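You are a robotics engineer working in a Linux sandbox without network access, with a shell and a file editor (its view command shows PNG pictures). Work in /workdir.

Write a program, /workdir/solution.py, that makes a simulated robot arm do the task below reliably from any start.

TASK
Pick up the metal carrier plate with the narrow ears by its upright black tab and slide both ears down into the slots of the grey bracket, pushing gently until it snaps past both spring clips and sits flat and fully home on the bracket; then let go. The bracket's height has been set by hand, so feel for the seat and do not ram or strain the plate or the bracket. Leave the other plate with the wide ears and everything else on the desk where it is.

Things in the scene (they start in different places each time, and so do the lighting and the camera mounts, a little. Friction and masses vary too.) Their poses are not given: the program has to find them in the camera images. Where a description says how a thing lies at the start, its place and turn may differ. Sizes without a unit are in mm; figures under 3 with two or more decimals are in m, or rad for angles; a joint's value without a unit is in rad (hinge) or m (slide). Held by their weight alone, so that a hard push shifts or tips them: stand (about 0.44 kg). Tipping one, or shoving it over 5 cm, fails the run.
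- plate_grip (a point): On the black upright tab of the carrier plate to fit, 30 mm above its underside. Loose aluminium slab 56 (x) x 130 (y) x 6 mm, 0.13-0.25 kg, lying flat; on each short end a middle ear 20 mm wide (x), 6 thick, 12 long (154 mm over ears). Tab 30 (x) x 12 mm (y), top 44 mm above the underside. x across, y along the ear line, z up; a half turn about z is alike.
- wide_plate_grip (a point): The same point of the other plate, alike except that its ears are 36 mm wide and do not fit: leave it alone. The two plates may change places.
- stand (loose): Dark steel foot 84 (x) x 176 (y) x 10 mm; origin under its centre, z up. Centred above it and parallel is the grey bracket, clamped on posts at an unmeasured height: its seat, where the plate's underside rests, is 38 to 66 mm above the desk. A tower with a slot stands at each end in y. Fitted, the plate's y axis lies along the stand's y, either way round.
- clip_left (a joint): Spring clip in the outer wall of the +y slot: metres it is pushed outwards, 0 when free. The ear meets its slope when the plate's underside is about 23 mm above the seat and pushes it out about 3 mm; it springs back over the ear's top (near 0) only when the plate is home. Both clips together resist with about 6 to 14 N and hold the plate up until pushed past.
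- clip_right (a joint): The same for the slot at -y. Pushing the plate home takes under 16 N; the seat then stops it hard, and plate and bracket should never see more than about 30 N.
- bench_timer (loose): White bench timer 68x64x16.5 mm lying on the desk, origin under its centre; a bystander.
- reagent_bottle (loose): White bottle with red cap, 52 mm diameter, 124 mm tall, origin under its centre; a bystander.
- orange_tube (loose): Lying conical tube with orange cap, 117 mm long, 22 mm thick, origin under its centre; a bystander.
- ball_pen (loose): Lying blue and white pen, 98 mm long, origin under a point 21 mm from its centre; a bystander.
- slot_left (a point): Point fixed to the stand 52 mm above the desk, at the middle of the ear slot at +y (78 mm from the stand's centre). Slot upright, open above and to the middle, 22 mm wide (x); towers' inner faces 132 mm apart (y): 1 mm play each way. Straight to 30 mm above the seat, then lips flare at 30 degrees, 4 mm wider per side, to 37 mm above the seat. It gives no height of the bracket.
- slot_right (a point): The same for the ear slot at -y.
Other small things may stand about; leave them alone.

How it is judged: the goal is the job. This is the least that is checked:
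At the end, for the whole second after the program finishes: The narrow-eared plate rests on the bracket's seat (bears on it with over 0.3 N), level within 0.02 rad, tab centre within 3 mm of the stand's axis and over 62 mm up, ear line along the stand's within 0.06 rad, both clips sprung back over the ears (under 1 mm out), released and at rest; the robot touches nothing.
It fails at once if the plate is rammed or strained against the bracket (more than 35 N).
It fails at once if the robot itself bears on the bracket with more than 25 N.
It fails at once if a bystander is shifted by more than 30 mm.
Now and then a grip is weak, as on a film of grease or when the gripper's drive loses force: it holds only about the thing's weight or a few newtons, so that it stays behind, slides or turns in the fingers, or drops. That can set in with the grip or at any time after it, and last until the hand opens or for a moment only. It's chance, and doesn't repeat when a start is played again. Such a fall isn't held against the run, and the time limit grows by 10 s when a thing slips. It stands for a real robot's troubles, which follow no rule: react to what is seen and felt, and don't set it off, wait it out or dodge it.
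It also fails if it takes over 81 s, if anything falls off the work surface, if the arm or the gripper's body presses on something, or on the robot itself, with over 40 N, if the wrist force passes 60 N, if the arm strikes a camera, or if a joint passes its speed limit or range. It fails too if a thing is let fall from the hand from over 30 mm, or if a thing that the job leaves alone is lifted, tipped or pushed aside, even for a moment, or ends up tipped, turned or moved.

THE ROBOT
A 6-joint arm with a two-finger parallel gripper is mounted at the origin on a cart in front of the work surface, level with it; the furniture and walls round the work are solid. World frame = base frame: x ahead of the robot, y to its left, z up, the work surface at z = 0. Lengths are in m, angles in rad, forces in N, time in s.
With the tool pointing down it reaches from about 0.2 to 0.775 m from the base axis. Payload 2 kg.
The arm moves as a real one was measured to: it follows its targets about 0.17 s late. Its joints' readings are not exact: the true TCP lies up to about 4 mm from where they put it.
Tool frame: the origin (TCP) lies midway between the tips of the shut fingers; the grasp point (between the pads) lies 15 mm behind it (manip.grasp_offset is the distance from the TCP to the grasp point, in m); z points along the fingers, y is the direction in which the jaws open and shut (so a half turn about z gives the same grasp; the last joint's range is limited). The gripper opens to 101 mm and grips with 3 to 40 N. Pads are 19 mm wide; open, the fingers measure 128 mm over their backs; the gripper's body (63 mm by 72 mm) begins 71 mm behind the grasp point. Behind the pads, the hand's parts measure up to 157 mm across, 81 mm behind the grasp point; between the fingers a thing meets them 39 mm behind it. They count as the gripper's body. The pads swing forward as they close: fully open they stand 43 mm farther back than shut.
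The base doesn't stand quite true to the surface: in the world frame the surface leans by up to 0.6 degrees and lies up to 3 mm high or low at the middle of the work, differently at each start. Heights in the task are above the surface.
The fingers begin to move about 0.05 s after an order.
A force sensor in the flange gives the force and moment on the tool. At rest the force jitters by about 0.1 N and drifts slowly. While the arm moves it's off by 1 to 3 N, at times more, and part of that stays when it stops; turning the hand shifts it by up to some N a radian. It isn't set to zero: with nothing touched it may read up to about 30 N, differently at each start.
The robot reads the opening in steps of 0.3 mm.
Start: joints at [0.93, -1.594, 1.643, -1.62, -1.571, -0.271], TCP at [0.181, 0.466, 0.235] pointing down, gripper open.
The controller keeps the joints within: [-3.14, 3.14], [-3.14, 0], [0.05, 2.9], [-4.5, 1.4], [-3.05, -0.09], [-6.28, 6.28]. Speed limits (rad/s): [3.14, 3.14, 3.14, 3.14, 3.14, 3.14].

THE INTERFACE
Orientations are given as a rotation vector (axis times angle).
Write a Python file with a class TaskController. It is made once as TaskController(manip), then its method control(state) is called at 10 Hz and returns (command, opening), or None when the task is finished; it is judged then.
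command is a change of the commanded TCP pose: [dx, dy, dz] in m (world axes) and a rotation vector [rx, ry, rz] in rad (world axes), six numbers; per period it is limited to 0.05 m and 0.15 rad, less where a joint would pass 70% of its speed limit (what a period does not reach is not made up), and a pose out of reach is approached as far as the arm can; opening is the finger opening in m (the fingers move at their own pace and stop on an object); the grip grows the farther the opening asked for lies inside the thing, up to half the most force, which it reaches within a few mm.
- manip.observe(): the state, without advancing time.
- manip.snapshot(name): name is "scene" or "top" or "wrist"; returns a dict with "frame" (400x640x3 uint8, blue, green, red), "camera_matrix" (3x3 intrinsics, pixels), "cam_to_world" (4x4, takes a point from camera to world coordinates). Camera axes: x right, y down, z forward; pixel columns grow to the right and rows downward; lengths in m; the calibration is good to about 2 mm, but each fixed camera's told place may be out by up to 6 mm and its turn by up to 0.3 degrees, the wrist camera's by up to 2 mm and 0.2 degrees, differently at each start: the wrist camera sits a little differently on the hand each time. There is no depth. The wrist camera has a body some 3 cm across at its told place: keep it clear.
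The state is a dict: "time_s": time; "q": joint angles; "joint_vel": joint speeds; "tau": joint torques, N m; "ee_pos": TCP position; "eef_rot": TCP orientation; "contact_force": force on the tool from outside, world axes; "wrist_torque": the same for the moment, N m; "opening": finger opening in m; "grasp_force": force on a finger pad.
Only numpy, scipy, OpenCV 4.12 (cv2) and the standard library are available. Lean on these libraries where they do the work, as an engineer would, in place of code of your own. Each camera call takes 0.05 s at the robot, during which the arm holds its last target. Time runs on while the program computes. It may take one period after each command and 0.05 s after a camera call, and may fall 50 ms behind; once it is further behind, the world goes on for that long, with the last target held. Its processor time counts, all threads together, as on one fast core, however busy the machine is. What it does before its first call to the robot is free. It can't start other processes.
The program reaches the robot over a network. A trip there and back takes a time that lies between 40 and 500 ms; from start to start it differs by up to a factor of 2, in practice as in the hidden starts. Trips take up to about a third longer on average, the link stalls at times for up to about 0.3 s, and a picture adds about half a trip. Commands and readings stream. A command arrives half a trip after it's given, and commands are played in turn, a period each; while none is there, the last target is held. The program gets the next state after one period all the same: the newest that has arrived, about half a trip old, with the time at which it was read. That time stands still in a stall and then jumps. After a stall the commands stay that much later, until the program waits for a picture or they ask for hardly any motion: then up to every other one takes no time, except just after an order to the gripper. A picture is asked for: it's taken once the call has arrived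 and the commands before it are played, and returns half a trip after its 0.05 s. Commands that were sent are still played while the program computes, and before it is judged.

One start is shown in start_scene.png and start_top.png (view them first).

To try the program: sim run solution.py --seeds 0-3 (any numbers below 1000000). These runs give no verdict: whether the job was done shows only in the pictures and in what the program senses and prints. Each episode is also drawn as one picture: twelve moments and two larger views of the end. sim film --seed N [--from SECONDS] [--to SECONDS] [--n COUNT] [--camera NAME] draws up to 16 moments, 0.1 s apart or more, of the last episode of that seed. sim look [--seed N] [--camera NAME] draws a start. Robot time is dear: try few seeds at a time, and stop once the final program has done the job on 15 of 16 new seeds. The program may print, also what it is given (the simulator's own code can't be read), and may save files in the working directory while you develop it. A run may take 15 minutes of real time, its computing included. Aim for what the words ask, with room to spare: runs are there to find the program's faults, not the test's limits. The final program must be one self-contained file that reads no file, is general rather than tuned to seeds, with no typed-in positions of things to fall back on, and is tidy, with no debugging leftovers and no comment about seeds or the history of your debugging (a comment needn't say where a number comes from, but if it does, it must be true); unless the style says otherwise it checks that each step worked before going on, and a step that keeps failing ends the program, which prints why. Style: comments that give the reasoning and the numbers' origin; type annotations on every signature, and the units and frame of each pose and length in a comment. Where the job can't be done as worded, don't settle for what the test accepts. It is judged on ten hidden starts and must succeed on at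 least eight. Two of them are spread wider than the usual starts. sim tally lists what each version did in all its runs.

View /workdir/start_scene.png

View /workdir/start_top.png

```bash
cd /workdir; ls -la; sim --help; sim run --help; sim look --help; sim film --help; nproc; python3 -V
```

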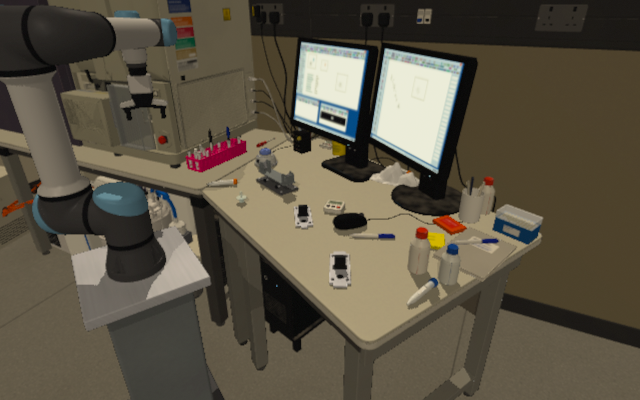

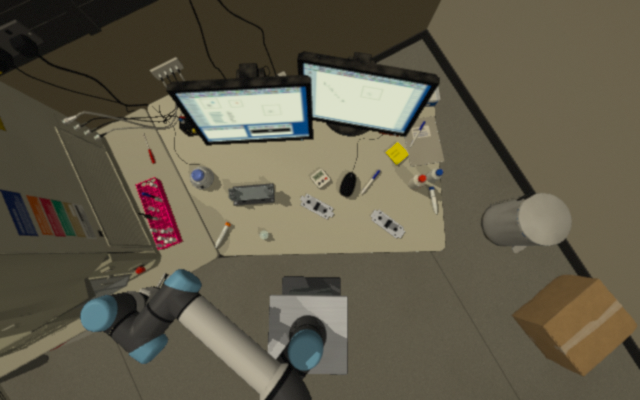

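```text
total 612
drwxr-xr-x  3 agent agent   4096 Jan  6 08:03 .
drwxr-xr-x 23 root  root    4096 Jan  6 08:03 ..
drwxr-xr-x  2 agent agent   4096 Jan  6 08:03 pics
-rw-r--r--  1 agent agent 302717 Jan  1  1970 start_scene.png
-rw-r--r--  1 agent agent 310724 Jan  1  1970 start_top.png
usage: sim [-h] {run,look,film,tally} ...

positional arguments:
  {run,look,film,tally}

options:
  -h, --help            show this help message and exit
usage: sim run [-h] [--seeds SEEDS] [--film] program

positional arguments:
  program

options:
  -h, --help     show this help message and exit
  --seeds SEEDS
  --film
usage: sim look [-h] [--seed SEED] [--camera CAMERA]

options:
  -h, --help       show this help message and exit
  --seed SEED
  --camera CAMERA
usage: sim film [-h] [--seed SEED] [--from START] [--to STOP] [--n N]
                [--camera CAMERA]

options:
  -h, --help       show this help message and exit
  --seed SEED
  --from START
  --to STOP
  --n N
  --camera CAMERA
4
Python 3.13.15
```

```bash
cd /workdir; ls pics; for s in 1 2 3 4 5 6; do sim look --seed $s --camera top; done; sim look --seed 1 --camera wrist; sim look --seed 1; ls pics; sim tally; python3 -c "import matplotlib" ; pip list 2>/dev/null
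```

```text
picture: /workdir/pics/look_1.png
picture: /workdir/pics/look_2.png
picture: /workdir/pics/look_3.png
picture: /workdir/pics/look_4.png
picture: /workdir/pics/look_5.png
picture: /workdir/pics/look_6.png
picture: /workdir/pics/look_7.png
picture: /workdir/pics/look_8.png
look_1.png
look_2.png
look_3.png
look_4.png
look_5.png
look_6.png
look_7.png
look_8.png
no runs yet
Traceback (most recent call last):
  File "<string>", line 1, in <module>
    import matplotlib
ModuleNotFoundError: No module named 'matplotlib'
```

```bash
cd /workdir; python3 -c "
import cv2,numpy as np
ims=[cv2.imread(f'pics/look_{i}.png') for i in range(1,9)]
print([i.shape for i in ims])
c=[cv2.resize(i[90:290,150:470],None,fx=2.5,fy=2.5,interpolation=cv2.INTER_CUBIC) for i in ims[:6]]
cv2.imwrite('m.png',np.vstack([np.hstack(c[i:i+2]) for i in (0,2,4)]))
"
```

View /workdir/m.png

View /workdir/pics/look_7.png

```text
[(400, 640, 3), (400, 640, 3), (400, 640, 3), (400, 640, 3), (400, 640, 3), (400, 640, 3), (400, 640, 3), (400, 640, 3)]
```

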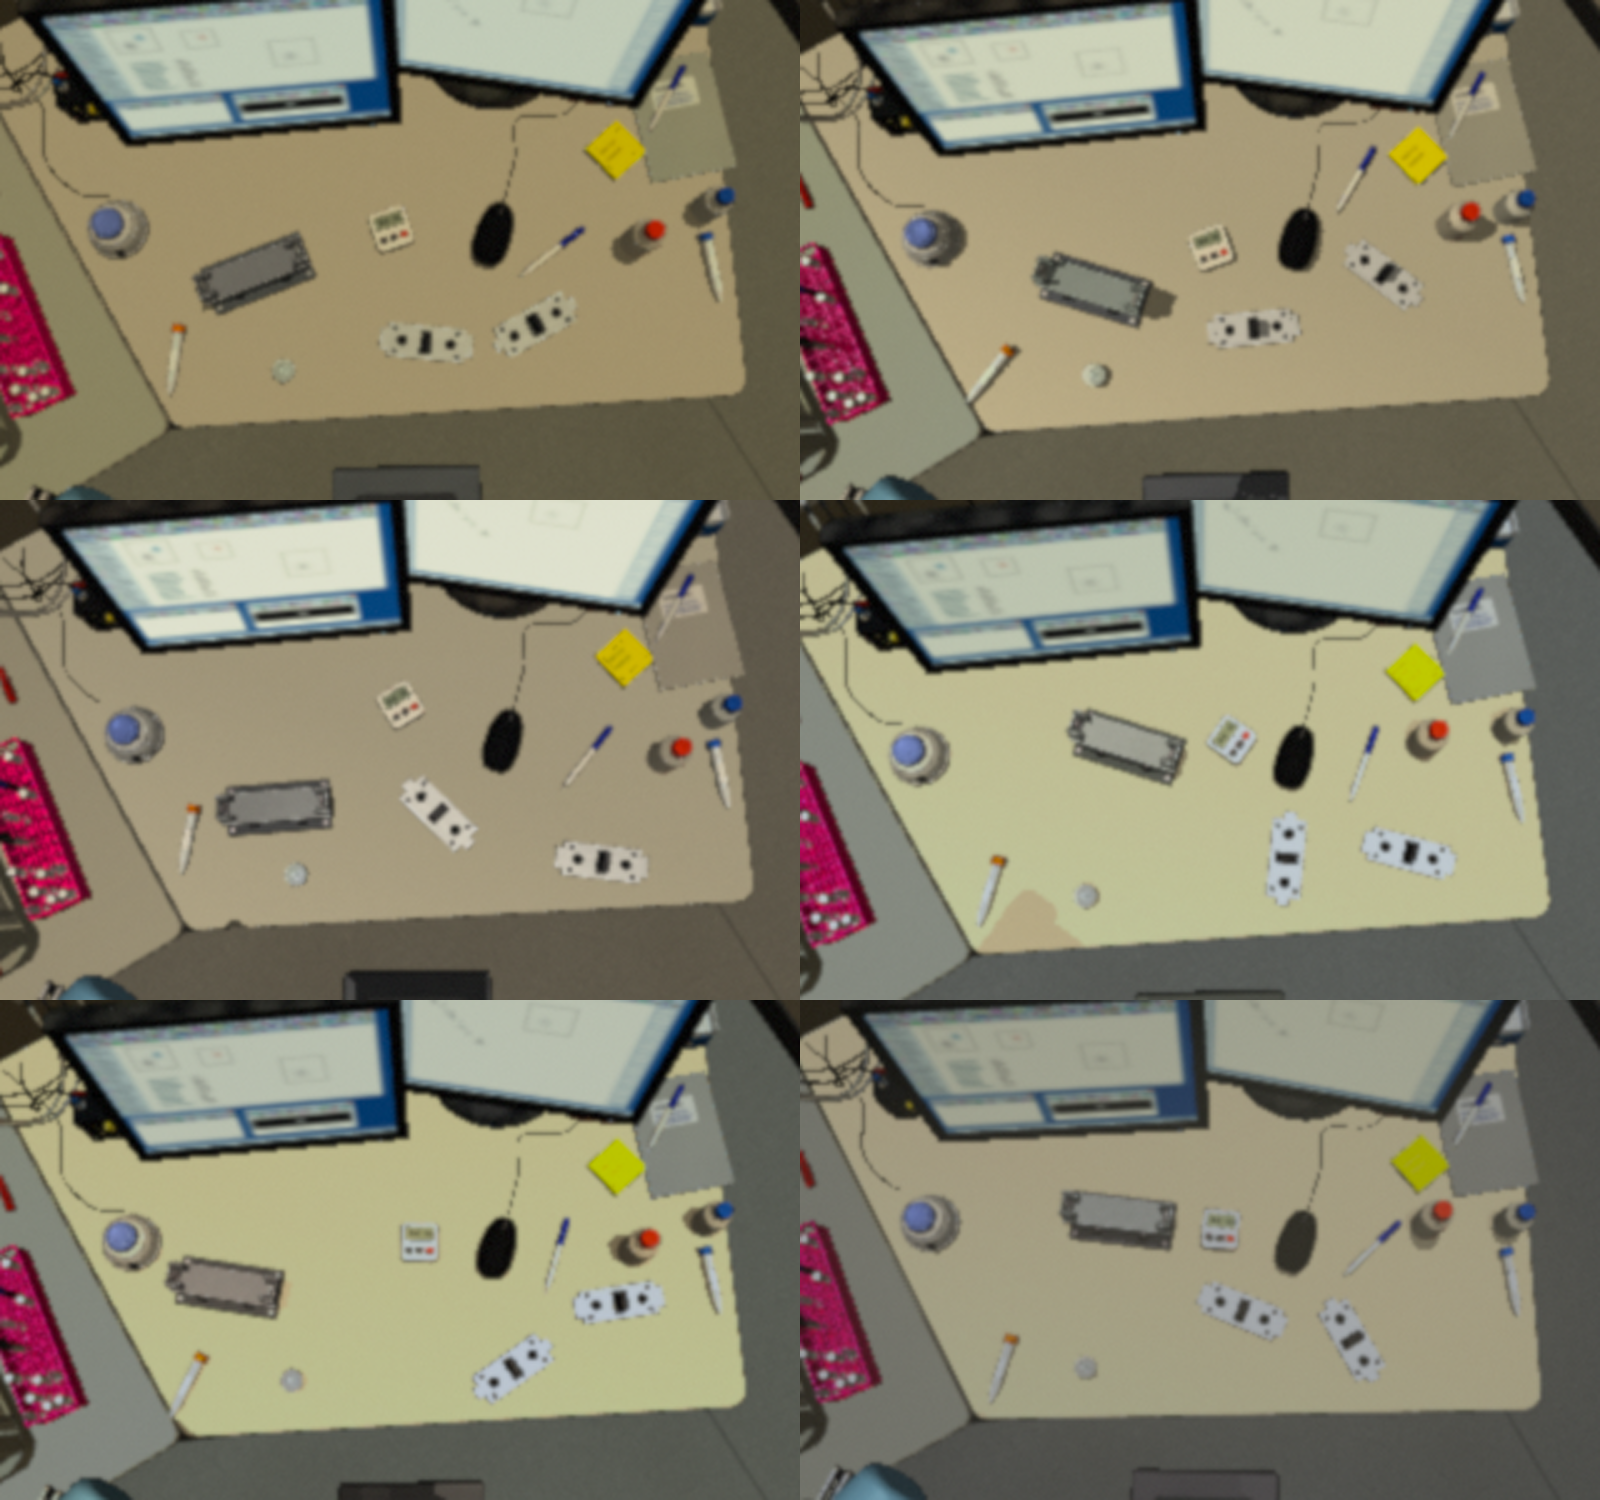

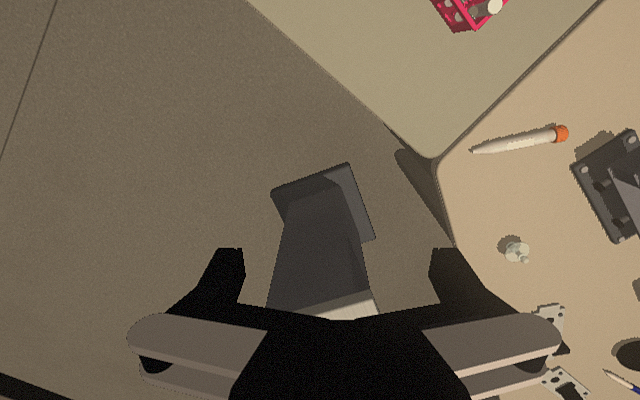

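```bash
cd /workdir; mkdir -p d; cat > probe0.py <<'E'
import numpy as np, pickle
np.set_printoptions(precision=4,suppress=True)
class TaskController:
    def __init__(s,m):
        s.m=m
        print(m.grasp_offset,[a for a in dir(m) if a[0]!='_'])
        st=m.observe(); print(st)
        o={'st':st}
        for n in ('top','scene','wrist'):
            o[n]=m.snapshot(n); print(n,o[n]['camera_matrix'],o[n]['cam_to_world'],o[n].keys(),m.observe()['time_s'],sep='\n')
        pickle.dump(o,open('d/p0.pkl','wb'))
    def control(s,st): return None
E
sim run probe0.py --seeds 1; ls d
```

```text
seed 1: ran (2.02 s)
  peaks (forces smoothed over 0.04 s; joint_speed as a share of its limit): {'wrist_N': 0.03, 'joint_speed': 0.0}
  printed:
    0.015 ['MotionError', 'grasp_offset', 'observe', 'snapshot']
    {'time_s': 0.0, 'q': array([ 0.9297, -1.5939,  1.6434, -1.6203, -1.5708, -0.2713]), 'joint_vel': array([-0.0001,  0.0002, -0.0008,  0.    ,  0.0014,  0.0009]), 'tau': array([ -0.2237, -21.2584, -22.5165,  -2.4058,  -0.0011,   0.0039]), 'ee_pos': array([0.1807, 0.4662, 0.235 ]), 'eef_rot': array([2.592 , 1.7752, 0.    ]), 'contact_force': array([ 1.2695, -8.7089, -3.8706]), 'wrist_torque': array([-0.0902,  0.0367, -0.1029]), 'grasp_force': 0.0, 'opening': 0.10073700000000001}
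    top
    [[328.9856   0.     317.4105]
     [  0.     328.9856 198.4014]
     [  0.       0.       1.    ]]
    [[-0.0191 -0.9921  0.1237  0.3804]
     [-0.9998  0.0184 -0.0072 -0.0175]
     [ 0.0049 -0.1238 -0.9923  1.3647]
     [ 0.      0.      0.      1.    ]]
    dict_keys(['frame', 'camera_matrix', 'cam_to_world'])
    0.1667
    scene
    [[397.9869   0.     316.8141]
     [  0.     397.9869 197.0757]
     [  0.       0.       1.    ]]
    [[ 0.8418 -0.249   0.4788 -0.0452]
     [-0.5396 -0.3728  0.7548 -1.0086]
     [-0.0094 -0.8939 -0.4483  0.6547]
     [ 0.      0.      0.      1.    ]]
    dict_keys(['frame', 'camera_matrix', 'cam_to_world'])
    0.4083
    wrist
    [[295.774    0.     323.6575]
     [  0.     295.774  197.0971]
     [  0.       0.       1.    ]]
    [[ 0.9322 -0.3267 -0.1556  0.2092]
     [-0.3618 -0.8411 -0.402   0.5625]
     [ 0.0005  0.431  -0.9023  0.4094]
     [ 0.      0.      0.      1.    ]]
    dict_keys(['frame', 'camera_matrix', 'cam_to_world'])
    0.6667
1 run
p0.pkl
```

```bash
cd /workdir; cat > t.py <<'E'
import pickle,numpy as np,cv2
from scipy.spatial.transform import Rotation as R
np.set_printoptions(precision=4,suppress=True)
o=pickle.load(open('d/p0.pkl','rb'))
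T=np.eye(4);T[:3,:3]=R.from_rotvec(o['st']['eef_rot']).as_matrix();T[:3,3]=o['st']['ee_pos']
print(np.linalg.inv(T)@o['wrist']['cam_to_world'])
def ortho(s,z,res=0.001):
    xs=np.arange(0.9,0.15,-res);ys=np.arange(0.6,-0.6,-res)
    X,Y=np.meshgrid(xs,ys,indexing='ij')
    P=np.stack([X,Y,X*0+z],-1)
    C=s['cam_to_world'];p=(P-C[:3,3])@C[:3,:3]@s['camera_matrix'].T
    im=cv2.remap(s['frame'],(p[...,0]/p[...,2]).astype('f4'),(p[...,1]/p[...,2]).astype('f4'),cv2.INTER_CUBIC)
    for x in np.arange(.2,.9,.1): cv2.putText(im,'-%.1f'%x,(0,int((.9-x)/res)+4),0,.5,(0,0,255))
    for y in np.arange(-.5,.6,.1): cv2.putText(im,'|%.1f'%y,(int((.6-y)/res),740),0,.5,(0,0,255))
    return im
cv2.imwrite('m.png',np.vstack([ortho(o['top'],0.006),ortho(o['scene'],0.006)]))
E
python3 t.py
```

View /workdir/m.png

```text
[[-0.0004 -0.9023 -0.431   0.1001]
 [ 1.     -0.0006  0.0002 -0.0083]
 [-0.0005 -0.431   0.9023 -0.1744]
 [ 0.      0.      0.      1.    ]]
```

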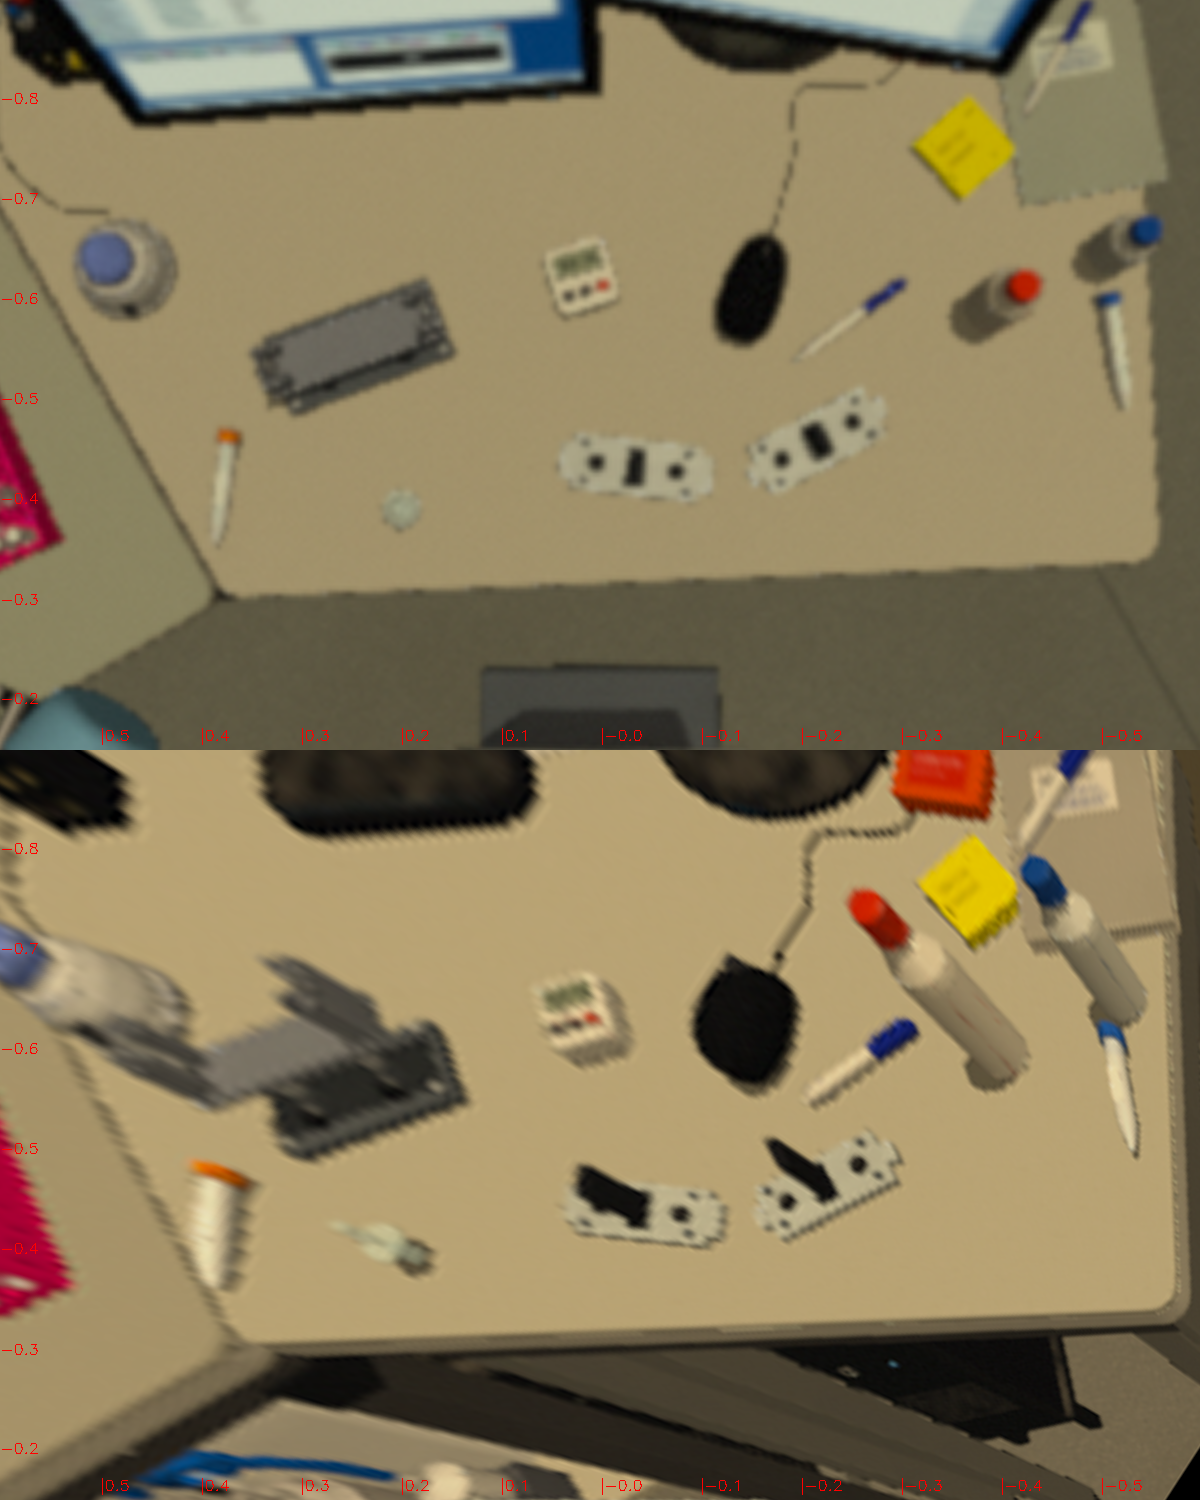

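```bash
cd /workdir; cat > probe1.py <<'E'
import numpy as np, pickle
from scipy.spatial.transform import Rotation as R
np.set_printoptions(precision=4,suppress=True)
def down(y,tilt=0): return R.from_euler('z',y)*R.from_euler('x',np.pi)*R.from_euler('y',tilt)
class TaskController:
    def __init__(s,m):
        s.m=m; s.st=m.observe(); s.p=s.st['ee_pos'].copy(); s.r=R.from_rotvec(s.st['eef_rot']); s.o=0.1
        s.g=s.run(); s.log=[]; s.shots=[]
    def control(s,st):
        s.st=st; s.log.append((st,s.p.copy(),s.r.as_rotvec()))
        return next(s.g,None)
    def move(s,p,r,v=0.25):
        p0,r0=s.p.copy(),s.r; d=np.array(p)-p0; w=(r*r0.inv()).as_rotvec()
        n=int(max(np.linalg.norm(d)/v,np.linalg.norm(w)/0.95,0.3)*10*1.5)+1
        for i in range(1,n+1):
            u=i/n;u=u*u*(3-2*u)
            pn=p0+d*u; rn=R.from_rotvec(w*u)*r0
            c=np.r_[pn-s.p,(rn*s.r.inv()).as_rotvec()]; s.p,s.r=pn,rn
            yield c,s.o
    def shot(s,n=4):
        for i in range(n): yield np.zeros(6),s.o
        x=s.m.snapshot('wrist'); x['st']=s.m.observe(); s.shots.append(x)
        print(len(s.shots)-1,x['st']['time_s'],x['st']['ee_pos']-s.p,(R.from_rotvec(x['st']['eef_rot'])*s.r.inv()).as_rotvec(),x['st']['contact_force'])
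    def run(s):
        S=np.array([.55,.245,0]); y=np.pi+0.36
        ex=np.array([np.cos(y),np.sin(y),0]); ey=np.array([-np.sin(y),np.cos(y),0]); Z=np.array([0,0,1.])
        s.o=0.05
        yield from s.move(S+Z*.2-ex*.03,down(y)); yield from s.shot()
        yield from s.move(S+Z*.13-ex*.06,down(y)); yield from s.shot()
        yield from s.move(S+Z*.13,down(y)); yield from s.shot()
        yield from s.move(S+Z*.13-ex*.09+ey*.07,down(y)); yield from s.shot()
        yield from s.move(S+Z*.13+ey*.0,down(y-np.pi/2)); yield from s.shot()
        yield from s.move(S+Z*.06+ex*.075,down(y,-0.0)) if False else iter(())
        yield from s.move([.46,-.12,.17],down(np.pi)); yield from s.shot()
        yield from s.move([.48,-.033,.08],down(np.pi)); yield from s.shot()
        yield from s.move([.455,-.213,.08],down(np.pi+.45)); yield from s.shot()
        pickle.dump((s.shots,s.log),open('d/p1.pkl','wb'))
E
sim run probe1.py --seeds 1; python3 -c "
import cv2,numpy as np,pickle
sh,_=pickle.load(open('d/p1.pkl','rb'))
c=[s['frame'] for s in sh]
cv2.imwrite('m.png',np.vstack([np.hstack(c[i:i+2]) for i in (0,2,4,6)]))
"
```

View /workdir/m.png

```text
seed 1: ran (18.69 s)
  peaks (forces smoothed over 0.04 s; joint_speed as a share of its limit): {'wrist_N': 0.91, 'joint_speed': 0.4}
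  printed:
    0 4.2917 [-0.  0. -0.] [-0.      0.     -0.0001] [-1.4354  2.3627 -4.1855]
    1 5.4667 [-0.     -0.      0.0001] [-0.  0.  0.] [-1.3211  2.1449 -3.2693]
    2 6.625 [0.0001 0.     0.    ] [-0. -0. -0.] [-0.2847  2.6085 -3.6472]
    3 7.9417 [-0.0001  0.     -0.    ] [-0.  0. -0.] [-0.8553  1.7602 -3.6113]
    4 11.1333 [ 0. -0. -0.] [-0.      0.      0.0001] [ 4.2037 -4.8239 -3.4984]
    5 14.1 [ 0.  0. -0.] [ 0.      0.     -0.0001] [ 0.5728  1.9196 -4.0159]
    6 15.5333 [-0.     -0.0001  0.0001] [0. 0. 0.] [ 1.0301  0.8602 -3.8972]
    7 17.3167 [ 0.      0.0001 -0.    ] [ 0.      0.     -0.0002] [-1.4352  2.6256 -3.5622]
seed 1 drawn, picture: /workdir/pics/film_2_1.png
1 run
```

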